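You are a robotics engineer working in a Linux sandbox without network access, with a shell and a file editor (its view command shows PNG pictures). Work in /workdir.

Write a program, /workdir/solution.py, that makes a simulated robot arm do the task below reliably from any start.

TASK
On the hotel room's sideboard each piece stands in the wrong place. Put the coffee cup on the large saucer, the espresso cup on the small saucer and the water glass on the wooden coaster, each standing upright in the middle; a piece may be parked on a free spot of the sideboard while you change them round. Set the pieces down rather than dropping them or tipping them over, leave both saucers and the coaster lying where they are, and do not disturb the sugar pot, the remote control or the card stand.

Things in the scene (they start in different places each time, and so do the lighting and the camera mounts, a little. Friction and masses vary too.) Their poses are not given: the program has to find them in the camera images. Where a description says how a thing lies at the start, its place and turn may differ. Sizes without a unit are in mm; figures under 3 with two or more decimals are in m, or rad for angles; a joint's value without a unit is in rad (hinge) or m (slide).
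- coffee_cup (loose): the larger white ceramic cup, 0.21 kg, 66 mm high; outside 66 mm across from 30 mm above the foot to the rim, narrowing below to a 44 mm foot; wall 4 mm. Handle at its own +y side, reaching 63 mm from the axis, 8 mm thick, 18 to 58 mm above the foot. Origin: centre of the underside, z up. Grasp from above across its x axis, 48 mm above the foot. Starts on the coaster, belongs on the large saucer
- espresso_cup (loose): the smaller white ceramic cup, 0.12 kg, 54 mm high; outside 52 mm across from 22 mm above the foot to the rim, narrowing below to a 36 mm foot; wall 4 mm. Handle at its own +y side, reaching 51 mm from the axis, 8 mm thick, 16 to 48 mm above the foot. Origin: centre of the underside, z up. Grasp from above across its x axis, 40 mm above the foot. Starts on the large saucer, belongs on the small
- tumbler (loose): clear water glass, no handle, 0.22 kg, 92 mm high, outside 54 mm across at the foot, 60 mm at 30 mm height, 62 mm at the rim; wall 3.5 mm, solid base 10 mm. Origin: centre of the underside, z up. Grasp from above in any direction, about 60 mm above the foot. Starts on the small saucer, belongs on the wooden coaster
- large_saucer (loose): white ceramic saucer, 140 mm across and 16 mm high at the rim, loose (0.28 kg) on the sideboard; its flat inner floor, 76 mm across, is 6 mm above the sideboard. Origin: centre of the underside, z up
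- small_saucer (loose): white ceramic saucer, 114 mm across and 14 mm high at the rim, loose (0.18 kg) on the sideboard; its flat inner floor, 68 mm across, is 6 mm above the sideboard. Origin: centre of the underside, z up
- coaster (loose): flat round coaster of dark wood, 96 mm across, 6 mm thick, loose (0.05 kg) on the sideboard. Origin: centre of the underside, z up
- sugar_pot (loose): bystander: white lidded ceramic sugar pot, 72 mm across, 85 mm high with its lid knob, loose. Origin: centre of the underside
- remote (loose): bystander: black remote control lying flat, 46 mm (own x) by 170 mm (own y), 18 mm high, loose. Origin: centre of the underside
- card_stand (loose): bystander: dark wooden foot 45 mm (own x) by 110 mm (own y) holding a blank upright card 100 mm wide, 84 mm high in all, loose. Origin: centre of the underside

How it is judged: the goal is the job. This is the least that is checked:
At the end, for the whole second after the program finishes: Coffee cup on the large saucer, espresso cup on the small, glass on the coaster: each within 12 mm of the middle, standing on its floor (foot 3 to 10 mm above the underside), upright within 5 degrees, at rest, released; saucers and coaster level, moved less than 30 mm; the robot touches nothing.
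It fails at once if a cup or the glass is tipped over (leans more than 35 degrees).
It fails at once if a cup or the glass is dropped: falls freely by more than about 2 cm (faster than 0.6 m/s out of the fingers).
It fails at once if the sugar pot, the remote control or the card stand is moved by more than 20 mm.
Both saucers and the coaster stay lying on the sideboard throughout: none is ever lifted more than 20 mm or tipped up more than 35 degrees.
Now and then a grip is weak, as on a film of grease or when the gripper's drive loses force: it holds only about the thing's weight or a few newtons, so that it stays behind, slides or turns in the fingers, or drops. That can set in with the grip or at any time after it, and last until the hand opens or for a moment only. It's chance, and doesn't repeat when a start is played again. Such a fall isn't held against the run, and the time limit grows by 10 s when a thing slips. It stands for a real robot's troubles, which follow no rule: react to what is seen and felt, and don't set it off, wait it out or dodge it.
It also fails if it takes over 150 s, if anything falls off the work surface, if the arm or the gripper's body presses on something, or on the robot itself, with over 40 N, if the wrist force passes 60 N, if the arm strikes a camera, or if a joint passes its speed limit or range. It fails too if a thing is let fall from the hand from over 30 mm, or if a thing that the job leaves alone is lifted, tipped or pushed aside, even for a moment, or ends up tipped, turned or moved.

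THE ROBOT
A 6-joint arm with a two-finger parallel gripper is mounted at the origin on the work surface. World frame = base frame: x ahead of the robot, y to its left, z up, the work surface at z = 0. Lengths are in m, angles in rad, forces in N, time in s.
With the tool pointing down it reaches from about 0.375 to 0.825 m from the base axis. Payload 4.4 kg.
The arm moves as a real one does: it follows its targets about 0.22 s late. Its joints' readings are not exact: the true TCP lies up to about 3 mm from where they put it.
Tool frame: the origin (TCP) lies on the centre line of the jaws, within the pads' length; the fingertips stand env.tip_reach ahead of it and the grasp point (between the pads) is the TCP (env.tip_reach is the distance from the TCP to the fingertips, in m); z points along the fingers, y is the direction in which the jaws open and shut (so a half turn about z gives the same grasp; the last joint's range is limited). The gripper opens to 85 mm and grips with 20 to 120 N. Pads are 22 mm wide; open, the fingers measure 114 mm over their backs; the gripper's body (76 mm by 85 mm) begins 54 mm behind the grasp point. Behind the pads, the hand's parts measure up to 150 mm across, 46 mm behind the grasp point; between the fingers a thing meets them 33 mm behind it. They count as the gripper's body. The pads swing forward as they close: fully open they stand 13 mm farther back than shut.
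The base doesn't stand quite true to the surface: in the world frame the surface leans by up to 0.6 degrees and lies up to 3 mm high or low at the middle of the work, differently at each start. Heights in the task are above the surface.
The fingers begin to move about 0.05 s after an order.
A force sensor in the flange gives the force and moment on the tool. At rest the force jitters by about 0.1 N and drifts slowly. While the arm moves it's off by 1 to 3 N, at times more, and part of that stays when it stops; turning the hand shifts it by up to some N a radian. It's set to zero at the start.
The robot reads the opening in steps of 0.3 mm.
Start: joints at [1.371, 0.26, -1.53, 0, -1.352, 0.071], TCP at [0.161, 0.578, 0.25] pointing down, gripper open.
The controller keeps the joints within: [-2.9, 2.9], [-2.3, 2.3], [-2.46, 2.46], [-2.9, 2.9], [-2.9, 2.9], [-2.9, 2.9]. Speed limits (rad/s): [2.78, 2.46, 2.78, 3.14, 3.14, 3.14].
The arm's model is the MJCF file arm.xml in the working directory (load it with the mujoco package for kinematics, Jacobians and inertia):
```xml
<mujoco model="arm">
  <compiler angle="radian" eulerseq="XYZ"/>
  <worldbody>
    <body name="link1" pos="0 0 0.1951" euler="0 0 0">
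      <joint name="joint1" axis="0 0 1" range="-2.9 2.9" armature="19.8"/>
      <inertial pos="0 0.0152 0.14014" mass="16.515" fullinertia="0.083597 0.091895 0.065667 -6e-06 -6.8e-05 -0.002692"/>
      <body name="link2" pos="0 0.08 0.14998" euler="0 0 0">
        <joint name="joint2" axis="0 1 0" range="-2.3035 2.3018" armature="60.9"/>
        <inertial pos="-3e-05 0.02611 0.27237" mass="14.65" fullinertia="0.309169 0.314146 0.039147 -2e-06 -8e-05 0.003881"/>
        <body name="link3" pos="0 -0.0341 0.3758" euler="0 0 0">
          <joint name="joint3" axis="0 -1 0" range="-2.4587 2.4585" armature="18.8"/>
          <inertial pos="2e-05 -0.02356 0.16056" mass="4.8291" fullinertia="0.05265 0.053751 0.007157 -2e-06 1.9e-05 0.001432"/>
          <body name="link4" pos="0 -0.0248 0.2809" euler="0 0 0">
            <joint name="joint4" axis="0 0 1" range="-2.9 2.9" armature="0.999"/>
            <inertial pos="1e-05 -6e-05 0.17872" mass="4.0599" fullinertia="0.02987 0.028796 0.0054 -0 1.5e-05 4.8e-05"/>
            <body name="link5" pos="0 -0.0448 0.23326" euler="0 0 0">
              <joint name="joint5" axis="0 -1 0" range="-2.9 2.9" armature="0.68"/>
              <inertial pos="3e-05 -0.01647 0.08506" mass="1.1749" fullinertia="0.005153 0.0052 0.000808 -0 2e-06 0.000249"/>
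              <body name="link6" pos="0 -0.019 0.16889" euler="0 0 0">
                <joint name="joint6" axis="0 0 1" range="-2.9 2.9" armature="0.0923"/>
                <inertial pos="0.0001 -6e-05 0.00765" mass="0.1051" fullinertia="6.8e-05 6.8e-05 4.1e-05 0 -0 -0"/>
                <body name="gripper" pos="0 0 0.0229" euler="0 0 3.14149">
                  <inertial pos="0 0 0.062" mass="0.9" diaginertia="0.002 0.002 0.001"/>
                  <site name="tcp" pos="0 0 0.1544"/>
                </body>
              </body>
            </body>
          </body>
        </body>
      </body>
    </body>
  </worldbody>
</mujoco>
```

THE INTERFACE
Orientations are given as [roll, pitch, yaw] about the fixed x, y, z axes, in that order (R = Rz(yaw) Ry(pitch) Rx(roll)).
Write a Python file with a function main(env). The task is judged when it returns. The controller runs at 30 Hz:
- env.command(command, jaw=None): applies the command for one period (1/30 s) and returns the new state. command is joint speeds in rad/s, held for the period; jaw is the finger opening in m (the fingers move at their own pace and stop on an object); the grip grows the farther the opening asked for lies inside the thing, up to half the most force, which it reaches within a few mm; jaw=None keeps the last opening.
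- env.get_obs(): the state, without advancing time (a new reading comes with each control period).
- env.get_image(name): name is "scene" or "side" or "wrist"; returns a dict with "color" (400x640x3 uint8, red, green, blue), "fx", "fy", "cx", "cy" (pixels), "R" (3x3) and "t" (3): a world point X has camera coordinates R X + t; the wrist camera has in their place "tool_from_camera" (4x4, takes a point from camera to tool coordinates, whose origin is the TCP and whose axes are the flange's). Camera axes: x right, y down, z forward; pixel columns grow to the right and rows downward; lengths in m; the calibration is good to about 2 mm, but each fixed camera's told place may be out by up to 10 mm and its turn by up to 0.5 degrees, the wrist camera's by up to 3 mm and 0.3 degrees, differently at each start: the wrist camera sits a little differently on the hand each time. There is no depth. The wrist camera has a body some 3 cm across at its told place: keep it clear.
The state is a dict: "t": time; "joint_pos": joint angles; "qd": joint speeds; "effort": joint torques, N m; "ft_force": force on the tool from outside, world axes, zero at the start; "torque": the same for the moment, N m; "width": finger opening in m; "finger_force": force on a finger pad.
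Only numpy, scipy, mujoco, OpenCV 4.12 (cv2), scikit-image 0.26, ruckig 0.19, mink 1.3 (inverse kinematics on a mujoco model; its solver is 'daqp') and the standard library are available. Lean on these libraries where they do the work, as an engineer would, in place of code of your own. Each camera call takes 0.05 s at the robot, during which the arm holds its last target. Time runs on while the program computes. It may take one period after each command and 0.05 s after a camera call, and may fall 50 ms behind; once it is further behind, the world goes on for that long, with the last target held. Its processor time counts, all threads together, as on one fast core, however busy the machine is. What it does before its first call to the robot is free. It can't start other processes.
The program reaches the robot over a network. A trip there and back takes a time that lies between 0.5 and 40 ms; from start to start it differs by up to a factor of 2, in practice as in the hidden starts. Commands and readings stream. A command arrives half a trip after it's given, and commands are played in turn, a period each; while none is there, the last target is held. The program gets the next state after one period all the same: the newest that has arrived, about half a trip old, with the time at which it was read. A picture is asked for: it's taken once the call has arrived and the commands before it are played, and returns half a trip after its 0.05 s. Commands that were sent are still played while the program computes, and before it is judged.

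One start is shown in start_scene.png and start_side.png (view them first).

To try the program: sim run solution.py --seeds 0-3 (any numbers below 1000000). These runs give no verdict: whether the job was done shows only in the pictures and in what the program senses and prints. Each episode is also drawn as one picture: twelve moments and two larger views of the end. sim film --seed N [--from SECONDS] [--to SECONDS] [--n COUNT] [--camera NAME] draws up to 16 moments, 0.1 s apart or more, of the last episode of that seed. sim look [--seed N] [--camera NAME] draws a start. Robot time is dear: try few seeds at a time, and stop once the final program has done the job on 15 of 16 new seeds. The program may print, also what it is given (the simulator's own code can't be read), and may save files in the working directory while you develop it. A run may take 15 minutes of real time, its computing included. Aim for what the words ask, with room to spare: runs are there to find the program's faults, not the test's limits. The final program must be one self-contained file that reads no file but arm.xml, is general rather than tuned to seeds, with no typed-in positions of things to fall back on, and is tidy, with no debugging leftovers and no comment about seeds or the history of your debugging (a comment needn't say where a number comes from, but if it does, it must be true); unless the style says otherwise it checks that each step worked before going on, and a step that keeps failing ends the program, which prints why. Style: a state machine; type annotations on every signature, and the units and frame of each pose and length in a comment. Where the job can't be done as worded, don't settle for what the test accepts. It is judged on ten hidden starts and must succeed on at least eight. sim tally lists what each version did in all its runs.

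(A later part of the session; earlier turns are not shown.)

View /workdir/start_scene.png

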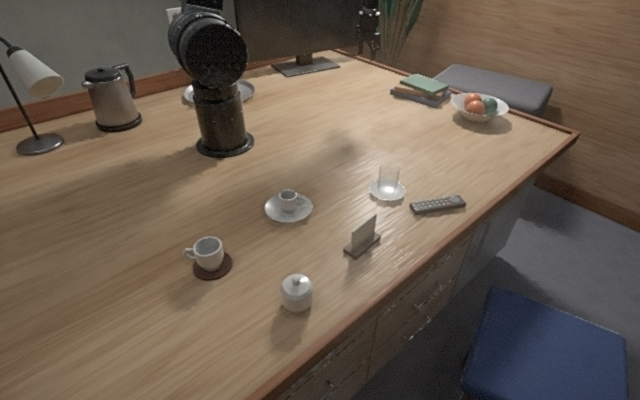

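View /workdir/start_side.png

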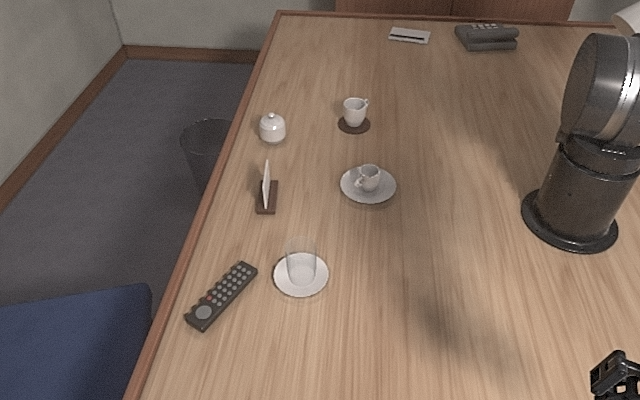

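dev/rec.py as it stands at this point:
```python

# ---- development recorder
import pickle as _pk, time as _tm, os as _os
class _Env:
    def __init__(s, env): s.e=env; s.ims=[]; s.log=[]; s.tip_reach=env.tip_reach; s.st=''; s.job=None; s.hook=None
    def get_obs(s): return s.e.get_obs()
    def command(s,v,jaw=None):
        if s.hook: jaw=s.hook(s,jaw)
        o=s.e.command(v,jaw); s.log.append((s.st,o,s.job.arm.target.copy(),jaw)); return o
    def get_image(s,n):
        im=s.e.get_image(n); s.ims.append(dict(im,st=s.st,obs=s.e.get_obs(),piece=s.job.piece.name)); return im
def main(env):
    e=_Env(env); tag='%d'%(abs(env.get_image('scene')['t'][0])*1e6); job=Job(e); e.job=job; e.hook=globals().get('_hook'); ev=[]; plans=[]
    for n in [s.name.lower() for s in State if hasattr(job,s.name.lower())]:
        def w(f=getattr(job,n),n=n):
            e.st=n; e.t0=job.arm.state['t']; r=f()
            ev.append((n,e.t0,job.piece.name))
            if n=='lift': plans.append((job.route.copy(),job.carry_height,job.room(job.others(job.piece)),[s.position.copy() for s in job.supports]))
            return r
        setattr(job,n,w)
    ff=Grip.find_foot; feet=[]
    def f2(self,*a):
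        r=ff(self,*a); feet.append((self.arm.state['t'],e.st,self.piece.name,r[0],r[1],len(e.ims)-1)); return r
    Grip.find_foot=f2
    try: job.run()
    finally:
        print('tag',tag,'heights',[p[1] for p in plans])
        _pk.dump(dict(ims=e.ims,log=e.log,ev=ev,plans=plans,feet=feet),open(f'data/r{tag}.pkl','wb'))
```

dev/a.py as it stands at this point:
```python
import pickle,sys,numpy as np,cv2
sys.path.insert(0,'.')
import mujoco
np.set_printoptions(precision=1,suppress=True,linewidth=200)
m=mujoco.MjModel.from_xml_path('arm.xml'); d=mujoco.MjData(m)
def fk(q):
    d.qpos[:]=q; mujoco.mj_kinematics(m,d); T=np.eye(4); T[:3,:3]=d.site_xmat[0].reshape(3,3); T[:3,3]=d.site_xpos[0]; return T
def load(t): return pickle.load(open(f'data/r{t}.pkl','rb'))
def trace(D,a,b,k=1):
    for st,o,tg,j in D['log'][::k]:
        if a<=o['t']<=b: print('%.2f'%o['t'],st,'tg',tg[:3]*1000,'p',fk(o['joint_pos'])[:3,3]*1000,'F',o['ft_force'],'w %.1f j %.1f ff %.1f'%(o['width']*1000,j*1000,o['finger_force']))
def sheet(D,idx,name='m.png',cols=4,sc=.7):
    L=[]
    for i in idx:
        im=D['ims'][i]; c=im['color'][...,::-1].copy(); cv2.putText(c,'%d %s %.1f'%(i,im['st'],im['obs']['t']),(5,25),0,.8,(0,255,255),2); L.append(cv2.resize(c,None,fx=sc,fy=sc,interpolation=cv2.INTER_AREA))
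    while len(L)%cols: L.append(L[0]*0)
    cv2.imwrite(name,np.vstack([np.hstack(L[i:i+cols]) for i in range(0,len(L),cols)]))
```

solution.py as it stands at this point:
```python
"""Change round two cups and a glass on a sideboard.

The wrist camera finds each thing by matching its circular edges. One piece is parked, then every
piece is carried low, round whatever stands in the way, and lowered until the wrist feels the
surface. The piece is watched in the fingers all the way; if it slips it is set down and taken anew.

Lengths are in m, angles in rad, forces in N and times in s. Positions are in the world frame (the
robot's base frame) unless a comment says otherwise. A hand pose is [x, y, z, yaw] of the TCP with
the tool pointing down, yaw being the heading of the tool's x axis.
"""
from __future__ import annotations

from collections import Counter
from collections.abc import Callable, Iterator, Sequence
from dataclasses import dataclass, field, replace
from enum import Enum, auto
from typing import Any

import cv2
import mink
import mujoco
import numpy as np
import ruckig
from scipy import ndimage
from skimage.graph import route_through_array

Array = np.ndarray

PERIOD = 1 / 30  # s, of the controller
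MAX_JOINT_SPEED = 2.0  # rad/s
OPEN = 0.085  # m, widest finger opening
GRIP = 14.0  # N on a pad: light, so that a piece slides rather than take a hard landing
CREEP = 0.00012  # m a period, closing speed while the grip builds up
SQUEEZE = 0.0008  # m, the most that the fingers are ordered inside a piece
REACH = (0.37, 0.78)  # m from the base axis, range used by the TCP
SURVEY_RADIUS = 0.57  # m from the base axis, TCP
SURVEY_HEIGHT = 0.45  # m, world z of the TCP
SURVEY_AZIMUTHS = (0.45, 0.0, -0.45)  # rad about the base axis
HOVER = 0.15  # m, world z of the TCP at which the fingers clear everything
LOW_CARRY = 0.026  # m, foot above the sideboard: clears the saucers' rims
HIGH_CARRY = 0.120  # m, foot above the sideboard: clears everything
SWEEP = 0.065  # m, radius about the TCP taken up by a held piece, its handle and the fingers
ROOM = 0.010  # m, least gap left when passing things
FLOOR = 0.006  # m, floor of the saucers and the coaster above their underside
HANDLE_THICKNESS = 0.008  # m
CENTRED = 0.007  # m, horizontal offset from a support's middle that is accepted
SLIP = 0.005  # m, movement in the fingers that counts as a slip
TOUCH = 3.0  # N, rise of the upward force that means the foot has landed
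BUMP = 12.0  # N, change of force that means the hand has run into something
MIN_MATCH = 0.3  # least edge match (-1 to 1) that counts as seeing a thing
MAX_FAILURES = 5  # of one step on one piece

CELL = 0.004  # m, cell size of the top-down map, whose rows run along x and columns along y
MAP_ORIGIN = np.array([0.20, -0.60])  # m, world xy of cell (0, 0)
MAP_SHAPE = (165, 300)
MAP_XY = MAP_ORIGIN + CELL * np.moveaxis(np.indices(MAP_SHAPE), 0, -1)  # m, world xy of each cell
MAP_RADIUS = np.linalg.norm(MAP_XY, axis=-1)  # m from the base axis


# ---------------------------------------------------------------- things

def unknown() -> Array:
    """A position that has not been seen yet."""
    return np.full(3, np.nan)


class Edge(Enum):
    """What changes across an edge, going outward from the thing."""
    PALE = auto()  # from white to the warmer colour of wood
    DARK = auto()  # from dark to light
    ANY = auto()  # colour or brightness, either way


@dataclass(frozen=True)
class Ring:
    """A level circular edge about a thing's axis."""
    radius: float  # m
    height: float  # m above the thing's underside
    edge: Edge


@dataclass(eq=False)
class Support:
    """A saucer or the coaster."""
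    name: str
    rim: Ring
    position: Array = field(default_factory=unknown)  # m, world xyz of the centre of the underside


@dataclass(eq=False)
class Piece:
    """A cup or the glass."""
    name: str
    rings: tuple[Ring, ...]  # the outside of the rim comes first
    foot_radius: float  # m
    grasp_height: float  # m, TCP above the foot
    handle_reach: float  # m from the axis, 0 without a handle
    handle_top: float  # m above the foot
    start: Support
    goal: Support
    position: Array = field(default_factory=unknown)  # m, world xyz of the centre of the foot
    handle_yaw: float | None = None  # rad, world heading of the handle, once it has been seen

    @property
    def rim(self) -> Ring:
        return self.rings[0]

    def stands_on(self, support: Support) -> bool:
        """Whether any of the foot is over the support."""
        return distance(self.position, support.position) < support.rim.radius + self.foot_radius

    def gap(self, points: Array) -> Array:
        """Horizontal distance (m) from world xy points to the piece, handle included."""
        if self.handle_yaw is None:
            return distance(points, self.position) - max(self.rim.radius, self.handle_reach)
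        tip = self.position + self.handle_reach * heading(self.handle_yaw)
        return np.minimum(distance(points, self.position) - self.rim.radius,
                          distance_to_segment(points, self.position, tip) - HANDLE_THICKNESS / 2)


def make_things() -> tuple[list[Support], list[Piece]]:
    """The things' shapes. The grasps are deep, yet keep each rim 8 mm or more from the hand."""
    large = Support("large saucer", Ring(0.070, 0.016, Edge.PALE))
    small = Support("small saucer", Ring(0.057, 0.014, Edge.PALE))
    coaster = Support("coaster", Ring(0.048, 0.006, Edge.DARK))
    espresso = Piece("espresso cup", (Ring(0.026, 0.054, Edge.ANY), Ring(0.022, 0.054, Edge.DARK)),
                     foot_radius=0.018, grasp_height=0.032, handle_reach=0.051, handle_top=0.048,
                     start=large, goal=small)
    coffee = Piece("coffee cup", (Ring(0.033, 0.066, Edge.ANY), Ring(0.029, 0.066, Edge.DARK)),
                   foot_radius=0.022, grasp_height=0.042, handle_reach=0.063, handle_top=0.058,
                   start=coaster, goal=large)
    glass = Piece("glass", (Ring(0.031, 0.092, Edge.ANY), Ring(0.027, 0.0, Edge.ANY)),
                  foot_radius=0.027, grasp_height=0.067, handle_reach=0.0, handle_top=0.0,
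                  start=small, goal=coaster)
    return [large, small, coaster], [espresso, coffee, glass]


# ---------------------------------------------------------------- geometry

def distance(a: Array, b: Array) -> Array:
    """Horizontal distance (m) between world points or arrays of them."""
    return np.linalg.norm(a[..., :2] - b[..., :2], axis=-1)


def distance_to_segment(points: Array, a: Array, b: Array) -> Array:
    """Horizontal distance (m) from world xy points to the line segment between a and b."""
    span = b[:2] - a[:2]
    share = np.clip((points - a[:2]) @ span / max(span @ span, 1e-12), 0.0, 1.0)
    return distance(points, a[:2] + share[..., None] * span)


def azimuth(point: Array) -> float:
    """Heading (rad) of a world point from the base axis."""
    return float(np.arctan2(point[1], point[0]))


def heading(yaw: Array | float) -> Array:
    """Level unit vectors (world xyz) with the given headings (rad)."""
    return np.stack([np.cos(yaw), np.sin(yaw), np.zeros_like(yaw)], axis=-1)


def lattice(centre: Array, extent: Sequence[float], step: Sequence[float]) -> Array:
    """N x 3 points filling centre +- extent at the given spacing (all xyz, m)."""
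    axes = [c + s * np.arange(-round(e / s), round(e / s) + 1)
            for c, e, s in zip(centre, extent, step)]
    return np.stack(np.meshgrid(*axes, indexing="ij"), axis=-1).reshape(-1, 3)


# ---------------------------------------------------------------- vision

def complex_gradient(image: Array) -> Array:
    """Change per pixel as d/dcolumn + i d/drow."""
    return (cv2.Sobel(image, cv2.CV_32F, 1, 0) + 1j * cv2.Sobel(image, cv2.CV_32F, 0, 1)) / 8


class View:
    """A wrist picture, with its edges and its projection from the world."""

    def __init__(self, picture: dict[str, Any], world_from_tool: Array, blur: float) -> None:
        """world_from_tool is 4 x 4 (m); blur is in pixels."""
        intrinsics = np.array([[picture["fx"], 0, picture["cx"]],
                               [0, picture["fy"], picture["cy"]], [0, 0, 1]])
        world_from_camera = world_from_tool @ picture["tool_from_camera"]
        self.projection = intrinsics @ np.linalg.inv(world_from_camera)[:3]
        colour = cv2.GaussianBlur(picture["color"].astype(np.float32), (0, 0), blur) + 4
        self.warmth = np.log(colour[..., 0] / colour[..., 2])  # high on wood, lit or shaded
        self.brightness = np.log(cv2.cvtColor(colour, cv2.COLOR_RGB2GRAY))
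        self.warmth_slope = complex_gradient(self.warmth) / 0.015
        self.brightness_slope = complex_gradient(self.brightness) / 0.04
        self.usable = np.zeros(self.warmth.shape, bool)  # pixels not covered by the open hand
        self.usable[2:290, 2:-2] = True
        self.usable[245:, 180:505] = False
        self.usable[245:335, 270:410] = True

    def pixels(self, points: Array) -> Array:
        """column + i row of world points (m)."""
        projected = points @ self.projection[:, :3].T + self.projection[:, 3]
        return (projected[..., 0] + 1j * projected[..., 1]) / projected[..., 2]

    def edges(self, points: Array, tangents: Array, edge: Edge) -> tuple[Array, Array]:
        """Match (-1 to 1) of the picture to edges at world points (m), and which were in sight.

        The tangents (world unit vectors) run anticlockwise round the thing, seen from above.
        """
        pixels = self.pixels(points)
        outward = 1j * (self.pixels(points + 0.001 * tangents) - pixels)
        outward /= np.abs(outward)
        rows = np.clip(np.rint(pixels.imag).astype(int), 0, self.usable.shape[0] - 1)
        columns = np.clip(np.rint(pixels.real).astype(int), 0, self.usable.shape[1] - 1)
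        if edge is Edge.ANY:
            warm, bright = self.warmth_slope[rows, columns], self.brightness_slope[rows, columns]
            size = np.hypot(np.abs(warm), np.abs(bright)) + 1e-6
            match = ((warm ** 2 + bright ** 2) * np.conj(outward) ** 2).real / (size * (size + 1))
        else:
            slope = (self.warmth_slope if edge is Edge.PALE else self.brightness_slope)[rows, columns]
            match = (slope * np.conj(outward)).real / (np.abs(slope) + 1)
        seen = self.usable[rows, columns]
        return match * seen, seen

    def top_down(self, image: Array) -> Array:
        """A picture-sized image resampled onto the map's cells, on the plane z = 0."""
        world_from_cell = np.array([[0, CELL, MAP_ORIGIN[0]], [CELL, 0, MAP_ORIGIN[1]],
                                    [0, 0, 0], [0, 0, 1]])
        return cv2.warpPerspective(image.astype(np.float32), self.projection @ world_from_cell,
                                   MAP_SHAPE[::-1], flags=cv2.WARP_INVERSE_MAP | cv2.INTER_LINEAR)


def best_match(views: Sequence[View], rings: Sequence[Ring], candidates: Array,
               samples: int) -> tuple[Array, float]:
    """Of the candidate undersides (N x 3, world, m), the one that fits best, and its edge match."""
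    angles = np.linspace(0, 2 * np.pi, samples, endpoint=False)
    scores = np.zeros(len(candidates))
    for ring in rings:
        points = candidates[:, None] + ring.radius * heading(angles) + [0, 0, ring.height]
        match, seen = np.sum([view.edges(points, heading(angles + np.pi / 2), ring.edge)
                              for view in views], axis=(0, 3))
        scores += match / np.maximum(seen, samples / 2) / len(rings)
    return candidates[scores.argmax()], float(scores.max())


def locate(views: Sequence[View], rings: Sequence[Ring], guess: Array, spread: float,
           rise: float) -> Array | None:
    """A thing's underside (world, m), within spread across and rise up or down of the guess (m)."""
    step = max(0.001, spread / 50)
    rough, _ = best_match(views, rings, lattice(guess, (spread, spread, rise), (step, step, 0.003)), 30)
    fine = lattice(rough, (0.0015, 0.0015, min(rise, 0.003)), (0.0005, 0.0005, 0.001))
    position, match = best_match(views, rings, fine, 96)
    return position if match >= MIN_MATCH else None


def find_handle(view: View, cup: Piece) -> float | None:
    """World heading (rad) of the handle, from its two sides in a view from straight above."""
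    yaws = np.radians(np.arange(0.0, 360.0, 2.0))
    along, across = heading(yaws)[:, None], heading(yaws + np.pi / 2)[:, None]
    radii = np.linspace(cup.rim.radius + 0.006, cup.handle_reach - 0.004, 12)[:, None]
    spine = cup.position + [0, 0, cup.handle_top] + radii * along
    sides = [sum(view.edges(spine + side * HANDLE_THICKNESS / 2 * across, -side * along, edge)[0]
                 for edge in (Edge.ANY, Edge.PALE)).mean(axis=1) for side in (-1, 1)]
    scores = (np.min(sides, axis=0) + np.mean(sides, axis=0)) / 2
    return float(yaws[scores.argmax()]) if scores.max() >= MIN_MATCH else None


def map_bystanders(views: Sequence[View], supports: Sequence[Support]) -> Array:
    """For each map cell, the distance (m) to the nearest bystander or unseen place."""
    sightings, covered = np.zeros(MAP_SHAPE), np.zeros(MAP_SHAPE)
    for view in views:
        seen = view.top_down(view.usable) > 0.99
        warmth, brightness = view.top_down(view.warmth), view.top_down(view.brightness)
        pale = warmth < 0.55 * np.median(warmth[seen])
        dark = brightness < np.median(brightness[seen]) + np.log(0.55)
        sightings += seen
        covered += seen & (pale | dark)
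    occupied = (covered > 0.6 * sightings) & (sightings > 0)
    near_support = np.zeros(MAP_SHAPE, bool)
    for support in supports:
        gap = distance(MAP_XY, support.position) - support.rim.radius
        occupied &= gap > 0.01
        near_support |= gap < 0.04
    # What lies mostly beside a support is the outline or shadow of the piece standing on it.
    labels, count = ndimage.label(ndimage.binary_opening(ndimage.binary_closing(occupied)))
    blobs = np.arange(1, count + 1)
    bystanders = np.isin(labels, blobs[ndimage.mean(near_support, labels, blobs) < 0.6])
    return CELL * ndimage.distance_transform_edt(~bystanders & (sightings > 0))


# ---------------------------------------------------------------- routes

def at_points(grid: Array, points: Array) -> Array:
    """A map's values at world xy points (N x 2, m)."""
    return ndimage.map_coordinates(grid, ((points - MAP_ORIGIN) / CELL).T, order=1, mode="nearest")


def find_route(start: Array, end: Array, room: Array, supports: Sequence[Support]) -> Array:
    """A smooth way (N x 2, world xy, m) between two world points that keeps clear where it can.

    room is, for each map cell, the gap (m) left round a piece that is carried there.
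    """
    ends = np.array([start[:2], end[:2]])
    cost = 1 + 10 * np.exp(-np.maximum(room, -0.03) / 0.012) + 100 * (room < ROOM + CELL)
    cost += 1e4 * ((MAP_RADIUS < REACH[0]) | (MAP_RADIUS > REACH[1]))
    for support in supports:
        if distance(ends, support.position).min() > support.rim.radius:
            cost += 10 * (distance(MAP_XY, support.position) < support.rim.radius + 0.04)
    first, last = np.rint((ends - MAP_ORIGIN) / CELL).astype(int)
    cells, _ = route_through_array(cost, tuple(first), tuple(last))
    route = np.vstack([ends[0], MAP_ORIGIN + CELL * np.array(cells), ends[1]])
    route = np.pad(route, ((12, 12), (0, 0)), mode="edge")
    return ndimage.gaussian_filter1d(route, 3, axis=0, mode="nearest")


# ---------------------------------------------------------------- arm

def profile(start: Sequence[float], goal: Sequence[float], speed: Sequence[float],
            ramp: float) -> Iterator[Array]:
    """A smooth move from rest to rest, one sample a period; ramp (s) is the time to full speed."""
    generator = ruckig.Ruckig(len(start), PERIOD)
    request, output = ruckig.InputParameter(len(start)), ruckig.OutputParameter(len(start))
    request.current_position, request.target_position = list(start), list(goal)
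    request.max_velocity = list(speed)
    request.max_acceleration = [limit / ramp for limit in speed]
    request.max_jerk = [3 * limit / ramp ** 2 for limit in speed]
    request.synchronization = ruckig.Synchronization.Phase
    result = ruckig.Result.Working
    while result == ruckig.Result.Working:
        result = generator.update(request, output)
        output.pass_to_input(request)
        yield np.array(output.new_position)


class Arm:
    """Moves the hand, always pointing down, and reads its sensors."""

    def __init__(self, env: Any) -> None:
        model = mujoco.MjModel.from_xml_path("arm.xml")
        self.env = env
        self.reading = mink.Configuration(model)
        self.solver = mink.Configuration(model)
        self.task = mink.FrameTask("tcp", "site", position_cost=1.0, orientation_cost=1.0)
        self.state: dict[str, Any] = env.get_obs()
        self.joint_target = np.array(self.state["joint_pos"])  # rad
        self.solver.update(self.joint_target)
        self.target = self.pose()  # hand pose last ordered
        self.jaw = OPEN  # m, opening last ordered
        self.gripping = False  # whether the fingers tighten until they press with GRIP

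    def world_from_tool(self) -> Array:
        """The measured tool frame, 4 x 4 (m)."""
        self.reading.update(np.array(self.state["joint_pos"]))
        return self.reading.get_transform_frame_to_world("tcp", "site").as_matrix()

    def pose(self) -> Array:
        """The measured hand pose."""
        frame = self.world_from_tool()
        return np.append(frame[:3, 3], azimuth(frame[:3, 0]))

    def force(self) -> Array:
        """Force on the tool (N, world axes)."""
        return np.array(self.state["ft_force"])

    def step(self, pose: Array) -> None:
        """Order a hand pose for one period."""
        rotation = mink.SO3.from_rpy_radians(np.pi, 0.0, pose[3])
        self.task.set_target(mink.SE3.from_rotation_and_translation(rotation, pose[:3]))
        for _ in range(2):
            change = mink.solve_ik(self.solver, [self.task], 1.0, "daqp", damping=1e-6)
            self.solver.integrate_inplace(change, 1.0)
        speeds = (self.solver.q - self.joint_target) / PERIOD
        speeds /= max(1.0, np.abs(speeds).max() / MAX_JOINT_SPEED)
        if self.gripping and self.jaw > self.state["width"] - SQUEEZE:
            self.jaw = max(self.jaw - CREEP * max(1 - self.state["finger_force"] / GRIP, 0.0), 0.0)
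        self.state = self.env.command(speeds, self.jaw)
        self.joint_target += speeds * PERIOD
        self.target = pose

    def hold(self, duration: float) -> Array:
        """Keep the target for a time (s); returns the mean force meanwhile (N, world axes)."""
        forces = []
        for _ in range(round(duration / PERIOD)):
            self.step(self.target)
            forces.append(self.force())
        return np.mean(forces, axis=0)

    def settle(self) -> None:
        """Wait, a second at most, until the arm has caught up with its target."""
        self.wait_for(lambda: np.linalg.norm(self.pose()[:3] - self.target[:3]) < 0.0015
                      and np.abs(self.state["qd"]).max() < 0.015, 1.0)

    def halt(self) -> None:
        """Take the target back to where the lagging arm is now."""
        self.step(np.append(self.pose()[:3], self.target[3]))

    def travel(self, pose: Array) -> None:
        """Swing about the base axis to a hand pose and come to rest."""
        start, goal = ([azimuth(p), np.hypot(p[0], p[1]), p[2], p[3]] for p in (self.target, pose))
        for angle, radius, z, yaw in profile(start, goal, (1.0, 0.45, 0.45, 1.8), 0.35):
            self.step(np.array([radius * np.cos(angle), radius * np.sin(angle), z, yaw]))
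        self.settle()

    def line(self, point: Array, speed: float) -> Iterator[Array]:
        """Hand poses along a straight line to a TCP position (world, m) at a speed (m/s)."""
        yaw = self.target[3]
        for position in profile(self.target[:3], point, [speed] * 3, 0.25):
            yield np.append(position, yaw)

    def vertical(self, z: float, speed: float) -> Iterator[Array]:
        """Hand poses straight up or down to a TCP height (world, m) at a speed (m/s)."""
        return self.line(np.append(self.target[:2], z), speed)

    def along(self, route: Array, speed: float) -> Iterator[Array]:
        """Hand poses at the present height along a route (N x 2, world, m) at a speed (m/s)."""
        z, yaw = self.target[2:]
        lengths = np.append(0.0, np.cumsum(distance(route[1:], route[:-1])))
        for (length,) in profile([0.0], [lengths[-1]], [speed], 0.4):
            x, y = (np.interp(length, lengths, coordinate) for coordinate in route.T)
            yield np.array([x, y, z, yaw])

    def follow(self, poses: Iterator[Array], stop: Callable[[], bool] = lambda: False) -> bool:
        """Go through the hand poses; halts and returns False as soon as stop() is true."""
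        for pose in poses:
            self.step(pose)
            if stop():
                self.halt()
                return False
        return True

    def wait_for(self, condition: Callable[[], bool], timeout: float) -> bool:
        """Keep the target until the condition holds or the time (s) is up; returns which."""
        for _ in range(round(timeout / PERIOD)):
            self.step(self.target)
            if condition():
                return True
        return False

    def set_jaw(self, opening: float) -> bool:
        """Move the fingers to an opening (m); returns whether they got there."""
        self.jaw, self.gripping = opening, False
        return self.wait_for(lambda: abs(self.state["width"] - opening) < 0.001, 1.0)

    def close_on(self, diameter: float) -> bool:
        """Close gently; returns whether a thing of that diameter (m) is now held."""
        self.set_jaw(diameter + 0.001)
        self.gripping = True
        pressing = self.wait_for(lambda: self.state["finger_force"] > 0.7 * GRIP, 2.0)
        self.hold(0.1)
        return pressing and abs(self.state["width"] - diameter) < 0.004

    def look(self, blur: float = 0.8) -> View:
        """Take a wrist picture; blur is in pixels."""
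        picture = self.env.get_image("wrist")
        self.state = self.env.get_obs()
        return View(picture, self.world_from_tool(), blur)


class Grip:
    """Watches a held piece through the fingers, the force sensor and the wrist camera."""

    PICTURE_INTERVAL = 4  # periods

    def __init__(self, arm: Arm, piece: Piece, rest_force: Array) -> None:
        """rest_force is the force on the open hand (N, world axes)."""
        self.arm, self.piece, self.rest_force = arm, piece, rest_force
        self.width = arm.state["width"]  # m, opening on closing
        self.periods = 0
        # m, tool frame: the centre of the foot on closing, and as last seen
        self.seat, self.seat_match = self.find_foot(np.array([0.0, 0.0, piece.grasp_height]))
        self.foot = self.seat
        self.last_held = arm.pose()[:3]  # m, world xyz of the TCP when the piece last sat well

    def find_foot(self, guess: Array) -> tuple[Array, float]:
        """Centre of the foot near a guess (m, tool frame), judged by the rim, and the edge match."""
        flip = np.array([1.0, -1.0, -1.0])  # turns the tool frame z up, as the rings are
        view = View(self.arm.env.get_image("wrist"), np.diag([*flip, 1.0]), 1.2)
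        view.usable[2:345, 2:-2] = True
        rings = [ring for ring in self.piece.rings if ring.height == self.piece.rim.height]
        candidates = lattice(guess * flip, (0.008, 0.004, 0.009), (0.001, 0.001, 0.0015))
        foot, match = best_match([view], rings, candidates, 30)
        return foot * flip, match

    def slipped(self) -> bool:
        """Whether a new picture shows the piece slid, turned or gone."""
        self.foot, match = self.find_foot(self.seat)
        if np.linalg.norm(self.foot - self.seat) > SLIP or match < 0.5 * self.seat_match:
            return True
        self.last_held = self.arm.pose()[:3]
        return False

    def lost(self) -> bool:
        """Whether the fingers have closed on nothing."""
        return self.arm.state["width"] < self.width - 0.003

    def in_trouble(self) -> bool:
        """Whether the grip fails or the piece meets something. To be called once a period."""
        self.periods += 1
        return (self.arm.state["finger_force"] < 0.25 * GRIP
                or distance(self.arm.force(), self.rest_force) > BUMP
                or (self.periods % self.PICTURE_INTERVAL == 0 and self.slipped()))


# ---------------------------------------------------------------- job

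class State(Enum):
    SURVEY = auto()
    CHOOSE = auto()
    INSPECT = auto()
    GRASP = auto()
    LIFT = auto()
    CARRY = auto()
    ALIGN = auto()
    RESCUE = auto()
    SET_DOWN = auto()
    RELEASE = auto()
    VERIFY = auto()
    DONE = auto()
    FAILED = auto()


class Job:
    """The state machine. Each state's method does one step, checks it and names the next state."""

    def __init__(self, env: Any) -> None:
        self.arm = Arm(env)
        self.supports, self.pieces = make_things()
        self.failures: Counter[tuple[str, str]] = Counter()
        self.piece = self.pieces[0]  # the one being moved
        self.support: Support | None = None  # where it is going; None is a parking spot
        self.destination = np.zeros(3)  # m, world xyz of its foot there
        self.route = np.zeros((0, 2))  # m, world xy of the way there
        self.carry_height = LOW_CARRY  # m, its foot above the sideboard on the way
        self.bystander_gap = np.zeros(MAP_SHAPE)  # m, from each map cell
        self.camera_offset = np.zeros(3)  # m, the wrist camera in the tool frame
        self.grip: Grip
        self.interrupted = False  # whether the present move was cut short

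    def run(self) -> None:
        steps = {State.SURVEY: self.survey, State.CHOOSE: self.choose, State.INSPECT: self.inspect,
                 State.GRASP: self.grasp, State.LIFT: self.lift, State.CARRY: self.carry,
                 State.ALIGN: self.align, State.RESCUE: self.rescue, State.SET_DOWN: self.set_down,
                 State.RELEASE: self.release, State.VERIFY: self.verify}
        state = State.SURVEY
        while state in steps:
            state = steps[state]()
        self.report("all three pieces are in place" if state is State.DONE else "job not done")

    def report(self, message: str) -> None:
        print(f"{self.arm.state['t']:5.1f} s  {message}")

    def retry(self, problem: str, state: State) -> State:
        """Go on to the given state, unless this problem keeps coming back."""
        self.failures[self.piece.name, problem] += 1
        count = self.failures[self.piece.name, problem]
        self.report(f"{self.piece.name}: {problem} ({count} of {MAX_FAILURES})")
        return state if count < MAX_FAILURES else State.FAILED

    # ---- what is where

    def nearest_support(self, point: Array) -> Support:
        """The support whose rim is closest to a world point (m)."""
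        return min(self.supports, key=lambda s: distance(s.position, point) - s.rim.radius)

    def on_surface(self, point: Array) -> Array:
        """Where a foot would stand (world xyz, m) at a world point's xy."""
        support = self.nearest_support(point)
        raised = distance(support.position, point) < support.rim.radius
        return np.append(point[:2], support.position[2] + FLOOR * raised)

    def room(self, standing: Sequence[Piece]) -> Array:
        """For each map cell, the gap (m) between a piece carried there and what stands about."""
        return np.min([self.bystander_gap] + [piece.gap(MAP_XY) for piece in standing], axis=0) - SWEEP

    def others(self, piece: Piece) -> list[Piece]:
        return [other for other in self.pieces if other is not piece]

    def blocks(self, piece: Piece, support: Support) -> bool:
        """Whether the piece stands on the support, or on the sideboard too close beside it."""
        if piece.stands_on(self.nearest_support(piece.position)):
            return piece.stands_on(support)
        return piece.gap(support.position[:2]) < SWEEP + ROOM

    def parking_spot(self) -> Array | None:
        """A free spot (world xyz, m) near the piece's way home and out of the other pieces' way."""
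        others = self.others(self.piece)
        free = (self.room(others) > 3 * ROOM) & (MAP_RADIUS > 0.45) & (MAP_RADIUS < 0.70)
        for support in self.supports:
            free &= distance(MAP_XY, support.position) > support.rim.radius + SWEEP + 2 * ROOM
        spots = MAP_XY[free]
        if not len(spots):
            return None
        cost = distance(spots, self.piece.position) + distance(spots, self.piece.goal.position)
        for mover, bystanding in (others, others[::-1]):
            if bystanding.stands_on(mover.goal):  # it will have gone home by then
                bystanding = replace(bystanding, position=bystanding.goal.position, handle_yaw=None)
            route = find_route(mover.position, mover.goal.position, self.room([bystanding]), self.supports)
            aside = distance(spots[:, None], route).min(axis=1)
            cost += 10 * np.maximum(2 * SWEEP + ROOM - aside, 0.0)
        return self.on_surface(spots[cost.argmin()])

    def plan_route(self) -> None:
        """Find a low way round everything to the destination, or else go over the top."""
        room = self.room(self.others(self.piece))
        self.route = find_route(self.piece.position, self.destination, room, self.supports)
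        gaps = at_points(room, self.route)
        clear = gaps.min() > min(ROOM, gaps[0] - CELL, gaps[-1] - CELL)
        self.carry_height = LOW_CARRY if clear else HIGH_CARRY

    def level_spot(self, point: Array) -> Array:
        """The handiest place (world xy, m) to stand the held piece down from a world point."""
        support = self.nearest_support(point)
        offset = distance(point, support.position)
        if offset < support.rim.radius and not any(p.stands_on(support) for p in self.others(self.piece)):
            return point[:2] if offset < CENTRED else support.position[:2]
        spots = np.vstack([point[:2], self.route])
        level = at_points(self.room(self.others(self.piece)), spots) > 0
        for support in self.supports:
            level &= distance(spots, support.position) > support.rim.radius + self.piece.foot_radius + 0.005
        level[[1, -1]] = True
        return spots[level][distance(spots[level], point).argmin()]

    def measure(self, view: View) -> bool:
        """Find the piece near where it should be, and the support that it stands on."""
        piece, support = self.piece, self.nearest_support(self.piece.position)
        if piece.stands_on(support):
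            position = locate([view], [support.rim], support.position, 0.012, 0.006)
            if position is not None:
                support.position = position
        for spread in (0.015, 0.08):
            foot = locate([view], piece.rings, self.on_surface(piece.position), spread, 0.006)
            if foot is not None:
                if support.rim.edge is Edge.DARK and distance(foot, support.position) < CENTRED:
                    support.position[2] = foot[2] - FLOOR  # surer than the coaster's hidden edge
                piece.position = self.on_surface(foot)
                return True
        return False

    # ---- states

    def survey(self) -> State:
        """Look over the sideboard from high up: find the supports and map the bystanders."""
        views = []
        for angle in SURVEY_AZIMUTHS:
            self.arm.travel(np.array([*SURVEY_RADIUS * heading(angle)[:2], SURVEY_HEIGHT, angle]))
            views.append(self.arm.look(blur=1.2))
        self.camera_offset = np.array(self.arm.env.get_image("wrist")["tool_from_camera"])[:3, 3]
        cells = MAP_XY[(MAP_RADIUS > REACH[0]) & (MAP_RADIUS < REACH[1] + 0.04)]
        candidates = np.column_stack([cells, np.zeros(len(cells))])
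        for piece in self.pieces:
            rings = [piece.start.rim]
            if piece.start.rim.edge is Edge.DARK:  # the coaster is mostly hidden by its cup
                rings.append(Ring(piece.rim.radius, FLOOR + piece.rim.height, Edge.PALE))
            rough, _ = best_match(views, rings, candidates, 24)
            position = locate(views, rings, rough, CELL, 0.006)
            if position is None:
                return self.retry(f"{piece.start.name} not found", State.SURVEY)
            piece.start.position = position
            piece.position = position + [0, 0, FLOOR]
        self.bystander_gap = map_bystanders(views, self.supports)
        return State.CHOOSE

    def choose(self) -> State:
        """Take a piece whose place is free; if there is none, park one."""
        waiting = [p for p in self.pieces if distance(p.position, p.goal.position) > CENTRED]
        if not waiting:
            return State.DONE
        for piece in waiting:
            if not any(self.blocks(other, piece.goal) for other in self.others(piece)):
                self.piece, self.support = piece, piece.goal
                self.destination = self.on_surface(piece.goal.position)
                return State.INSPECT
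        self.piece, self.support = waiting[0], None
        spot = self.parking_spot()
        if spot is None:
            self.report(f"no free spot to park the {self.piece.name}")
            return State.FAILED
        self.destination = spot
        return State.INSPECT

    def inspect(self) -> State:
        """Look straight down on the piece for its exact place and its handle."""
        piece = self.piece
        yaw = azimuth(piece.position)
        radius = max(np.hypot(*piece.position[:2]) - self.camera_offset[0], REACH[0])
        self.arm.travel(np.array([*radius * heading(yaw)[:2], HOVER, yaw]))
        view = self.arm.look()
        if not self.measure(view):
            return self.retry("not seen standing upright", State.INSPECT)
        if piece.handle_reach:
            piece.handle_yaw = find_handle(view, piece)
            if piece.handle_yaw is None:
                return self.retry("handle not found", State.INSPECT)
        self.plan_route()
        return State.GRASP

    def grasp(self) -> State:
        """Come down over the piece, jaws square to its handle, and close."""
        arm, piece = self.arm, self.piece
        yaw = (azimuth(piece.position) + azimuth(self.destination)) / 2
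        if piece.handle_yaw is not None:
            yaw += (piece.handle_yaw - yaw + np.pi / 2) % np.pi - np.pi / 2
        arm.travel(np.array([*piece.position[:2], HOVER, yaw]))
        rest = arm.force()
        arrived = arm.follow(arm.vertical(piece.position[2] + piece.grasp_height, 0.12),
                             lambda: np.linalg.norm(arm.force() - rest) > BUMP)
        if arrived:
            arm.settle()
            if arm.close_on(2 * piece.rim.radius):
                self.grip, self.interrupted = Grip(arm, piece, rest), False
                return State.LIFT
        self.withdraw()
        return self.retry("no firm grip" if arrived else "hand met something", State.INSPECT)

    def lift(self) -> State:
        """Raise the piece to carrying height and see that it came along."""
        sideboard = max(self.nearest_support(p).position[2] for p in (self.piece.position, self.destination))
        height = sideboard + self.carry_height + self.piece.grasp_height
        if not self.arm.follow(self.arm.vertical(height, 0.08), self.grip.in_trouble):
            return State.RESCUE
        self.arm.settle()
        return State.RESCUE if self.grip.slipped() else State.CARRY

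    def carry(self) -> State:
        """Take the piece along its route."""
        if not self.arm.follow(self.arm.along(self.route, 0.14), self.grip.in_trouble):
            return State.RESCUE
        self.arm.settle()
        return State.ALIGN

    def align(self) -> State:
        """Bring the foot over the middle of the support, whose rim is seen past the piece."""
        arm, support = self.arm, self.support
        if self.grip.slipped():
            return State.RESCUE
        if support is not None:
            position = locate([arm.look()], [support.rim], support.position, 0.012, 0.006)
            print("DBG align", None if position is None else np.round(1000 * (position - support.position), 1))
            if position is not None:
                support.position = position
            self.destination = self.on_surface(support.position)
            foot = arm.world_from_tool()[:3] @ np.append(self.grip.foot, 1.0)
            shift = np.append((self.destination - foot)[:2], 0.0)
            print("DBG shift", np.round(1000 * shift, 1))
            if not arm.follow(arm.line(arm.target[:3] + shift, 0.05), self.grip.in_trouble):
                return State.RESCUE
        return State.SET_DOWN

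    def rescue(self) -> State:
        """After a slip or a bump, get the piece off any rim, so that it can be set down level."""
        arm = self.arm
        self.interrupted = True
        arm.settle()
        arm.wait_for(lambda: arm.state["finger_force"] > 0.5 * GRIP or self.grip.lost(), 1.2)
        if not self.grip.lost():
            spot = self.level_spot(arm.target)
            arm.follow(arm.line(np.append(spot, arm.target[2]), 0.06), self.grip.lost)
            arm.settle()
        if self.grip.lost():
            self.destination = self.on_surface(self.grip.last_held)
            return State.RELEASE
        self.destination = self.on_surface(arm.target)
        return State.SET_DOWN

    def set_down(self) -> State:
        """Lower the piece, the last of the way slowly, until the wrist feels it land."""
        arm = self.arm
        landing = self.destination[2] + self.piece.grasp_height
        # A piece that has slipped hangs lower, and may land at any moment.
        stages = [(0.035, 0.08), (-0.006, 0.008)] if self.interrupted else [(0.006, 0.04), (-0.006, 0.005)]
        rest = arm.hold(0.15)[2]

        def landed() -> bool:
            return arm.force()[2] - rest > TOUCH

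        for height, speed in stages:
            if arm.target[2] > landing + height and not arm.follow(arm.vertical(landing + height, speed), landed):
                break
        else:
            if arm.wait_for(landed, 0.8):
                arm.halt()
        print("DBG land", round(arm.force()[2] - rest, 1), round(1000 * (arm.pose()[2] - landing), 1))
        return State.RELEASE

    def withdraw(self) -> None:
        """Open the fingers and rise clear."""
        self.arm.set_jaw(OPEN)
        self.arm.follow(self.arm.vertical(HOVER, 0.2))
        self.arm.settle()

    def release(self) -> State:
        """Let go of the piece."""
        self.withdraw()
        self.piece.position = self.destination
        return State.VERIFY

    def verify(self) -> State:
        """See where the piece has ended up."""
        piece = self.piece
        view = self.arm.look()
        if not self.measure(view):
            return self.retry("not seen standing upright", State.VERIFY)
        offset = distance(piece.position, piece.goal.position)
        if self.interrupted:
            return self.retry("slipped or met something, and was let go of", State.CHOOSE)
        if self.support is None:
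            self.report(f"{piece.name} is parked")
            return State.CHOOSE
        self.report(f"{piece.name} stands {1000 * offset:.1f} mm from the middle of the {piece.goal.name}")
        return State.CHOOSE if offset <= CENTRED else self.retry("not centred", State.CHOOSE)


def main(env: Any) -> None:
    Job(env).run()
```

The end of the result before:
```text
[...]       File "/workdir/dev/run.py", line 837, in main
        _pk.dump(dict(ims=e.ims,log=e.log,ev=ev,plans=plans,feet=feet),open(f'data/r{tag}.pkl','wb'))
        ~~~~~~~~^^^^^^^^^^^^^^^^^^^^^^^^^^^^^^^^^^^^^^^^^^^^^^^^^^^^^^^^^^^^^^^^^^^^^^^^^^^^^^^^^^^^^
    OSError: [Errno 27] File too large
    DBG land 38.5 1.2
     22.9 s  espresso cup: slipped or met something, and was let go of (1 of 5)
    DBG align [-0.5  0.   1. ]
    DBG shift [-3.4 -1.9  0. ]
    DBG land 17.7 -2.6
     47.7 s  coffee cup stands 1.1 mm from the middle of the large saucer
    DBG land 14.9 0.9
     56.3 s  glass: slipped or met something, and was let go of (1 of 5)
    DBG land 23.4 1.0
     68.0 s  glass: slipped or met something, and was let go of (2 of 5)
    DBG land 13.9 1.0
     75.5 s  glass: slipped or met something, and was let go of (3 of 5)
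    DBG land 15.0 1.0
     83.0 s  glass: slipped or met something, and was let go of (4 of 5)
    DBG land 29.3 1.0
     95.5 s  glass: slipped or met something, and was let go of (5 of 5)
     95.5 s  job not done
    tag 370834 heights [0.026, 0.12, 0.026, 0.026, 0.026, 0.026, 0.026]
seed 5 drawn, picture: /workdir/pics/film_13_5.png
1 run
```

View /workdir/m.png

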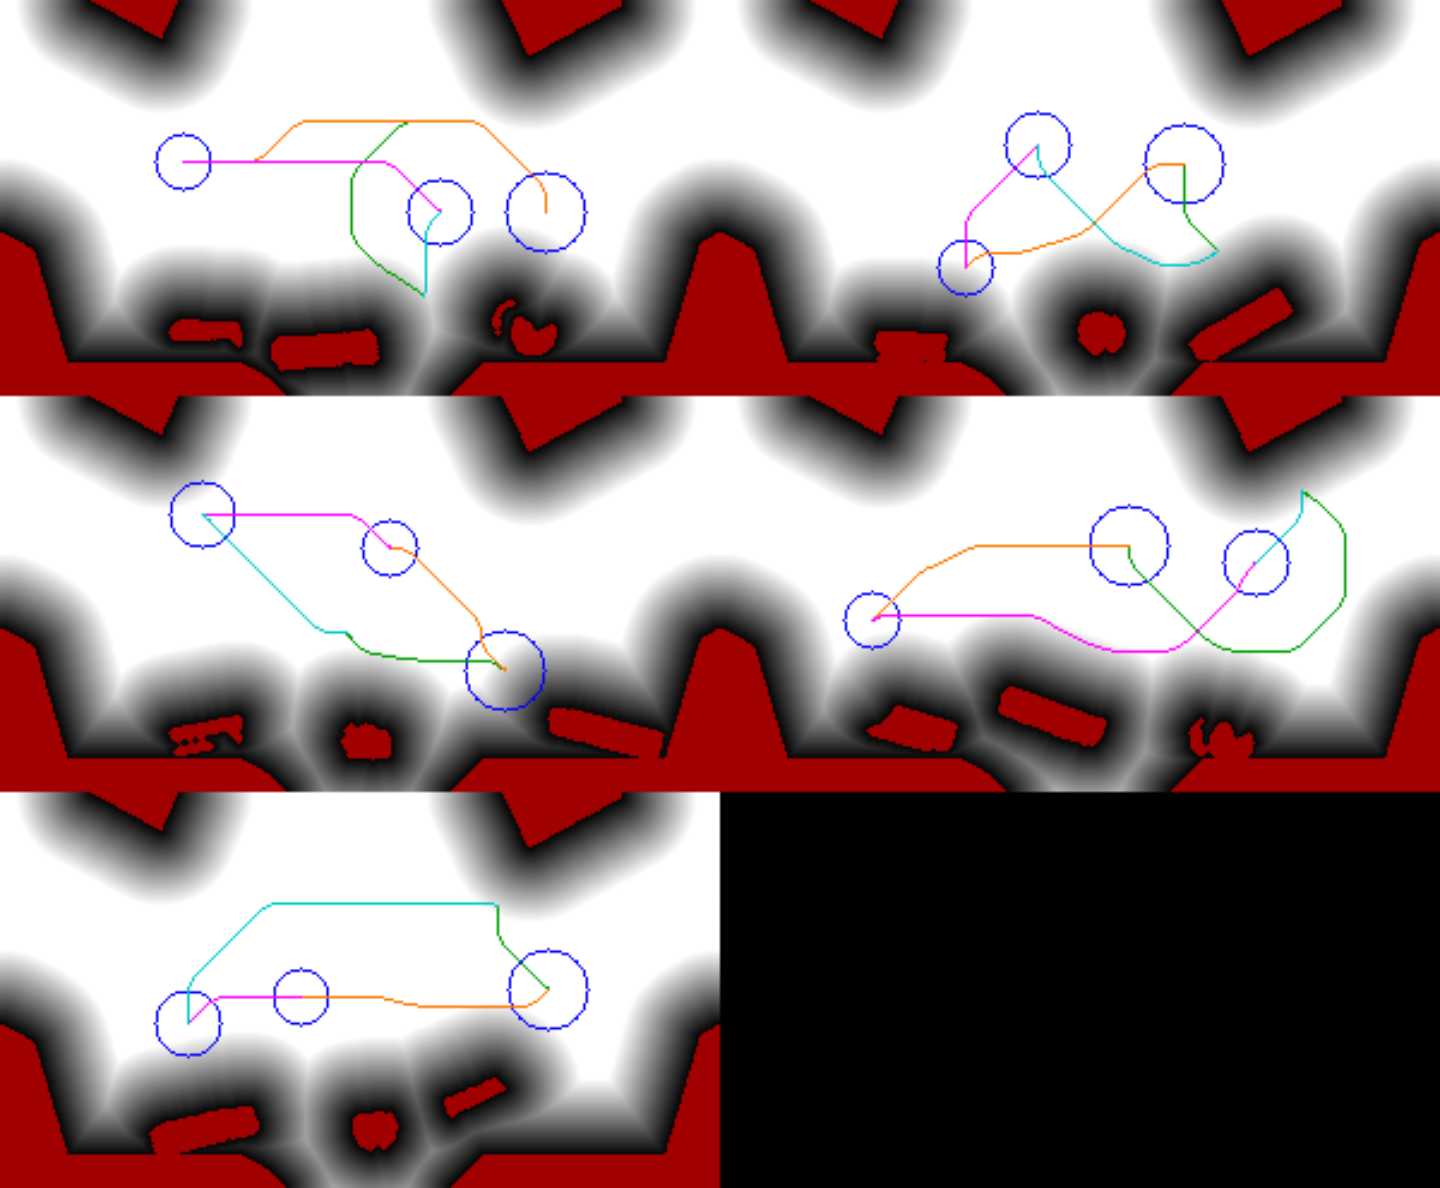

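```bash
cd /workdir; ls -la data | tail -8; df -h . | tail -1; python - <<'E'
import sys,pickle; sys.path.insert(0,'dev')
from a import *
u=pickle._Unpickler(open('data/r370834.pkl','rb'))
try: u.load()
except Exception as e: print(repr(e))
ims=[v for v in u.memo.values() if isinstance(v,dict) and 'color' in v and 'piece' in v]
print(len(ims),[(i['st'][:2],i['piece'][0],round(i['obs']['t'],1)) for i in ims][-25:])
pickle.dump(dict(ims=ims),open('data/rsalv.pkl','wb'))
E
```

```text
-rw-r--r-- 1 agent agent  6916201 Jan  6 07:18 c8.pkl
-rw-r--r-- 1 agent agent  6916201 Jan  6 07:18 c9.pkl
-rw-r--r-- 1 agent agent  2305000 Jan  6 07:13 cal.pkl
-rw-r--r-- 1 agent agent 67108864 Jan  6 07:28 r370834.pkl
-rw-r--r-- 1 agent agent  6203460 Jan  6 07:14 s1.pkl
-rw-r--r-- 1 agent agent  6203460 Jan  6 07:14 s2.pkl
-rw-r--r-- 1 agent agent  6203460 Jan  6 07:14 s3.pkl
-rw-r--r-- 1 agent agent  6203460 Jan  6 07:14 s4.pkl
/dev/vda        252G  2.0G   80G   3% /
EOFError()
87 [('ca', 'c', 36.1), ('ca', 'c', 36.3), ('ca', 'c', 36.5), ('ca', 'c', 36.6), ('ca', 'c', 36.8), ('ca', 'c', 37.0), ('ca', 'c', 37.2), ('ca', 'c', 37.4), ('ca', 'c', 37.6), ('ca', 'c', 37.8), ('ca', 'c', 37.9), ('ca', 'c', 38.1), ('ca', 'c', 38.3), ('ca', 'c', 38.5), ('ca', 'c', 38.7), ('ca', 'c', 38.9), ('ca', 'c', 39.0), ('ca', 'c', 39.2), ('ca', 'c', 39.4), ('ca', 'c', 39.6), ('ca', 'c', 39.8), ('ca', 'c', 40.0), ('al', 'c', 40.2), ('al', 'c', 40.2), ('al', 'c', 40.4)]
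```

```bash
cd /workdir; rm data/r370834.pkl; python - <<'E'
r=open('dev/rec.py').read()
r=r.replace("        _pk.dump(dict(ims=e.ims,","        for k in range(0,len(e.ims),60): _pk.dump(e.ims[k:k+60],open(f'data/r{tag}_{k//60:02d}.pkl','wb'))\n        _pk.dump(dict(n=len(e.ims),")
open('dev/rec.py','w').write(r)
a=open('dev/a.py').read()
a=a.replace("def load(t): return pickle.load(open(f'data/r{t}.pkl','rb'))","""def load(t,ims=True):
    D=pickle.load(open(f'data/r{t}.pkl','rb'))
    if ims: D['ims']=sum([pickle.load(open(f'data/r{t}_{k//60:02d}.pkl','rb')) for k in range(0,D['n'],60)],[])
    return D""")
open('dev/a.py','w').write(a)
s=open('solution.py').read()
i=s.index('''        spots = MAP_XY[free]
        if not len(spots)'''); j=s.index("    def plan_route")
s=s[:i]+'''        spots = MAP_XY[free]
        if not len(spots):
            return None
        cost = np.zeros(len(spots))
        for end in (self.piece.position, self.piece.goal.position):
            standing = [other for other in others if distance(other.position, end) > SWEEP]
            costs, _ = MCP_Geometric(carrying_cost(self.room(standing))).find_costs([cell(end)])
            cost += CELL * costs[free]
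        for mover, standing in (others, others[::-1]):
            if standing.stands_on(mover.goal):  # it will have gone home by then
                standing = replace(standing, position=standing.goal.position, handle_yaw=None)
            route = find_route(mover.position, mover.goal.position, self.room([standing]), self.supports)
            aside = distance(spots[:, None], route).min(axis=1)
            cost += 10 * np.maximum(2 * SWEEP + ROOM - aside, 0.0)
        return self.on_surface(spots[cost.argmin()])

'''+s[j:]
i=s.index("def find_route"); j=s.index("    route = np.vstack([ends[0]")
s=s[:i]+'''def cell(point: Array) -> tuple[int, ...]:
    """Row and column of the map cell under a world point (m)."""
    return tuple(np.rint((point[:2] - MAP_ORIGIN) / CELL).astype(int))


def carrying_cost(room: Array) -> Array:
    """Cost of passing each map cell, from the gap (m) left round a piece that is carried there."""
    cost = 1 + 10 * np.exp(-np.maximum(room, -0.03) / 0.012) + 100 * (room < ROOM + CELL)
    return cost + 1e4 * ((MAP_RADIUS < REACH[0]) | (MAP_RADIUS > REACH[1]))


def find_route(start: Array, end: Array, room: Array, supports: Sequence[Support]) -> Array:
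    """A smooth way (N x 2, world xy, m) between two world points that keeps clear where it can."""
    ends = np.array([start[:2], end[:2]])
    cost = carrying_cost(room)
    for support in supports:
        if distance(ends, support.position).min() > support.rim.radius:
            cost += 10 * (distance(MAP_XY, support.position) < support.rim.radius + 0.04)
    cells, _ = route_through_array(cost, cell(start), cell(end))
'''+s[j:]
s=s.replace("import route_through_array","import MCP_Geometric, route_through_array")
open('solution.py','w').write(s)
E
python dev/o1.py | grep -v close | sort | uniq -c;  cat solution.py dev/rec.py > dev/run.py; cat >> dev/run.py <<'E'
_s=Grip.slipped
def _sl(self):
    r=_s(self)
    if self.piece.name=='glass': self.foot=np.array([0,0,.067]); return False
    return r
Grip.slipped=_sl
E
sim run dev/run.py --seeds 5
```

```text
      5    coffee cup 0.026
     10    espresso cup 0.026
      5    glass 0.026
seed 5: ran (96.19 s, 1.18 s of it while the program computed)
  peaks (forces smoothed over 0.04 s; joint_speed as a share of its limit): {'wrist_N': 31.94, 'joint_speed': 0.56}
  printed:
    DBG land 36.0 3.4
     19.8 s  espresso cup is parked
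    DBG align [-0.5  0.5  2. ]
    DBG shift [-3.2  0.2  0. ]
    DBG land 16.1 -1.5
     40.6 s  coffee cup stands 1.0 mm from the middle of the large saucer
    DBG align [3.5 2.5 0. ]
    DBG shift [3.1 2.2 0. ]
    DBG land 15.4 1.3
     57.7 s  glass stands 2.1 mm from the middle of the coaster
    DBG land 3.9 0.4
     67.4 s  espresso cup: slipped or met something, and was let go of (1 of 5)
    DBG land 12.7 0.6
     76.2 s  espresso cup: slipped or met something, and was let go of (2 of 5)
    DBG land 27.2 -1.0
     94.6 s  espresso cup: slipped or met something, and was let go of (3 of 5)
     94.6 s  all three pieces are in place
    tag 370834 heights [0.026, 0.026, 0.026, 0.026, 0.026, 0.026]
seed 5 drawn, picture: /workdir/pics/film_14_5.png
1 run
```

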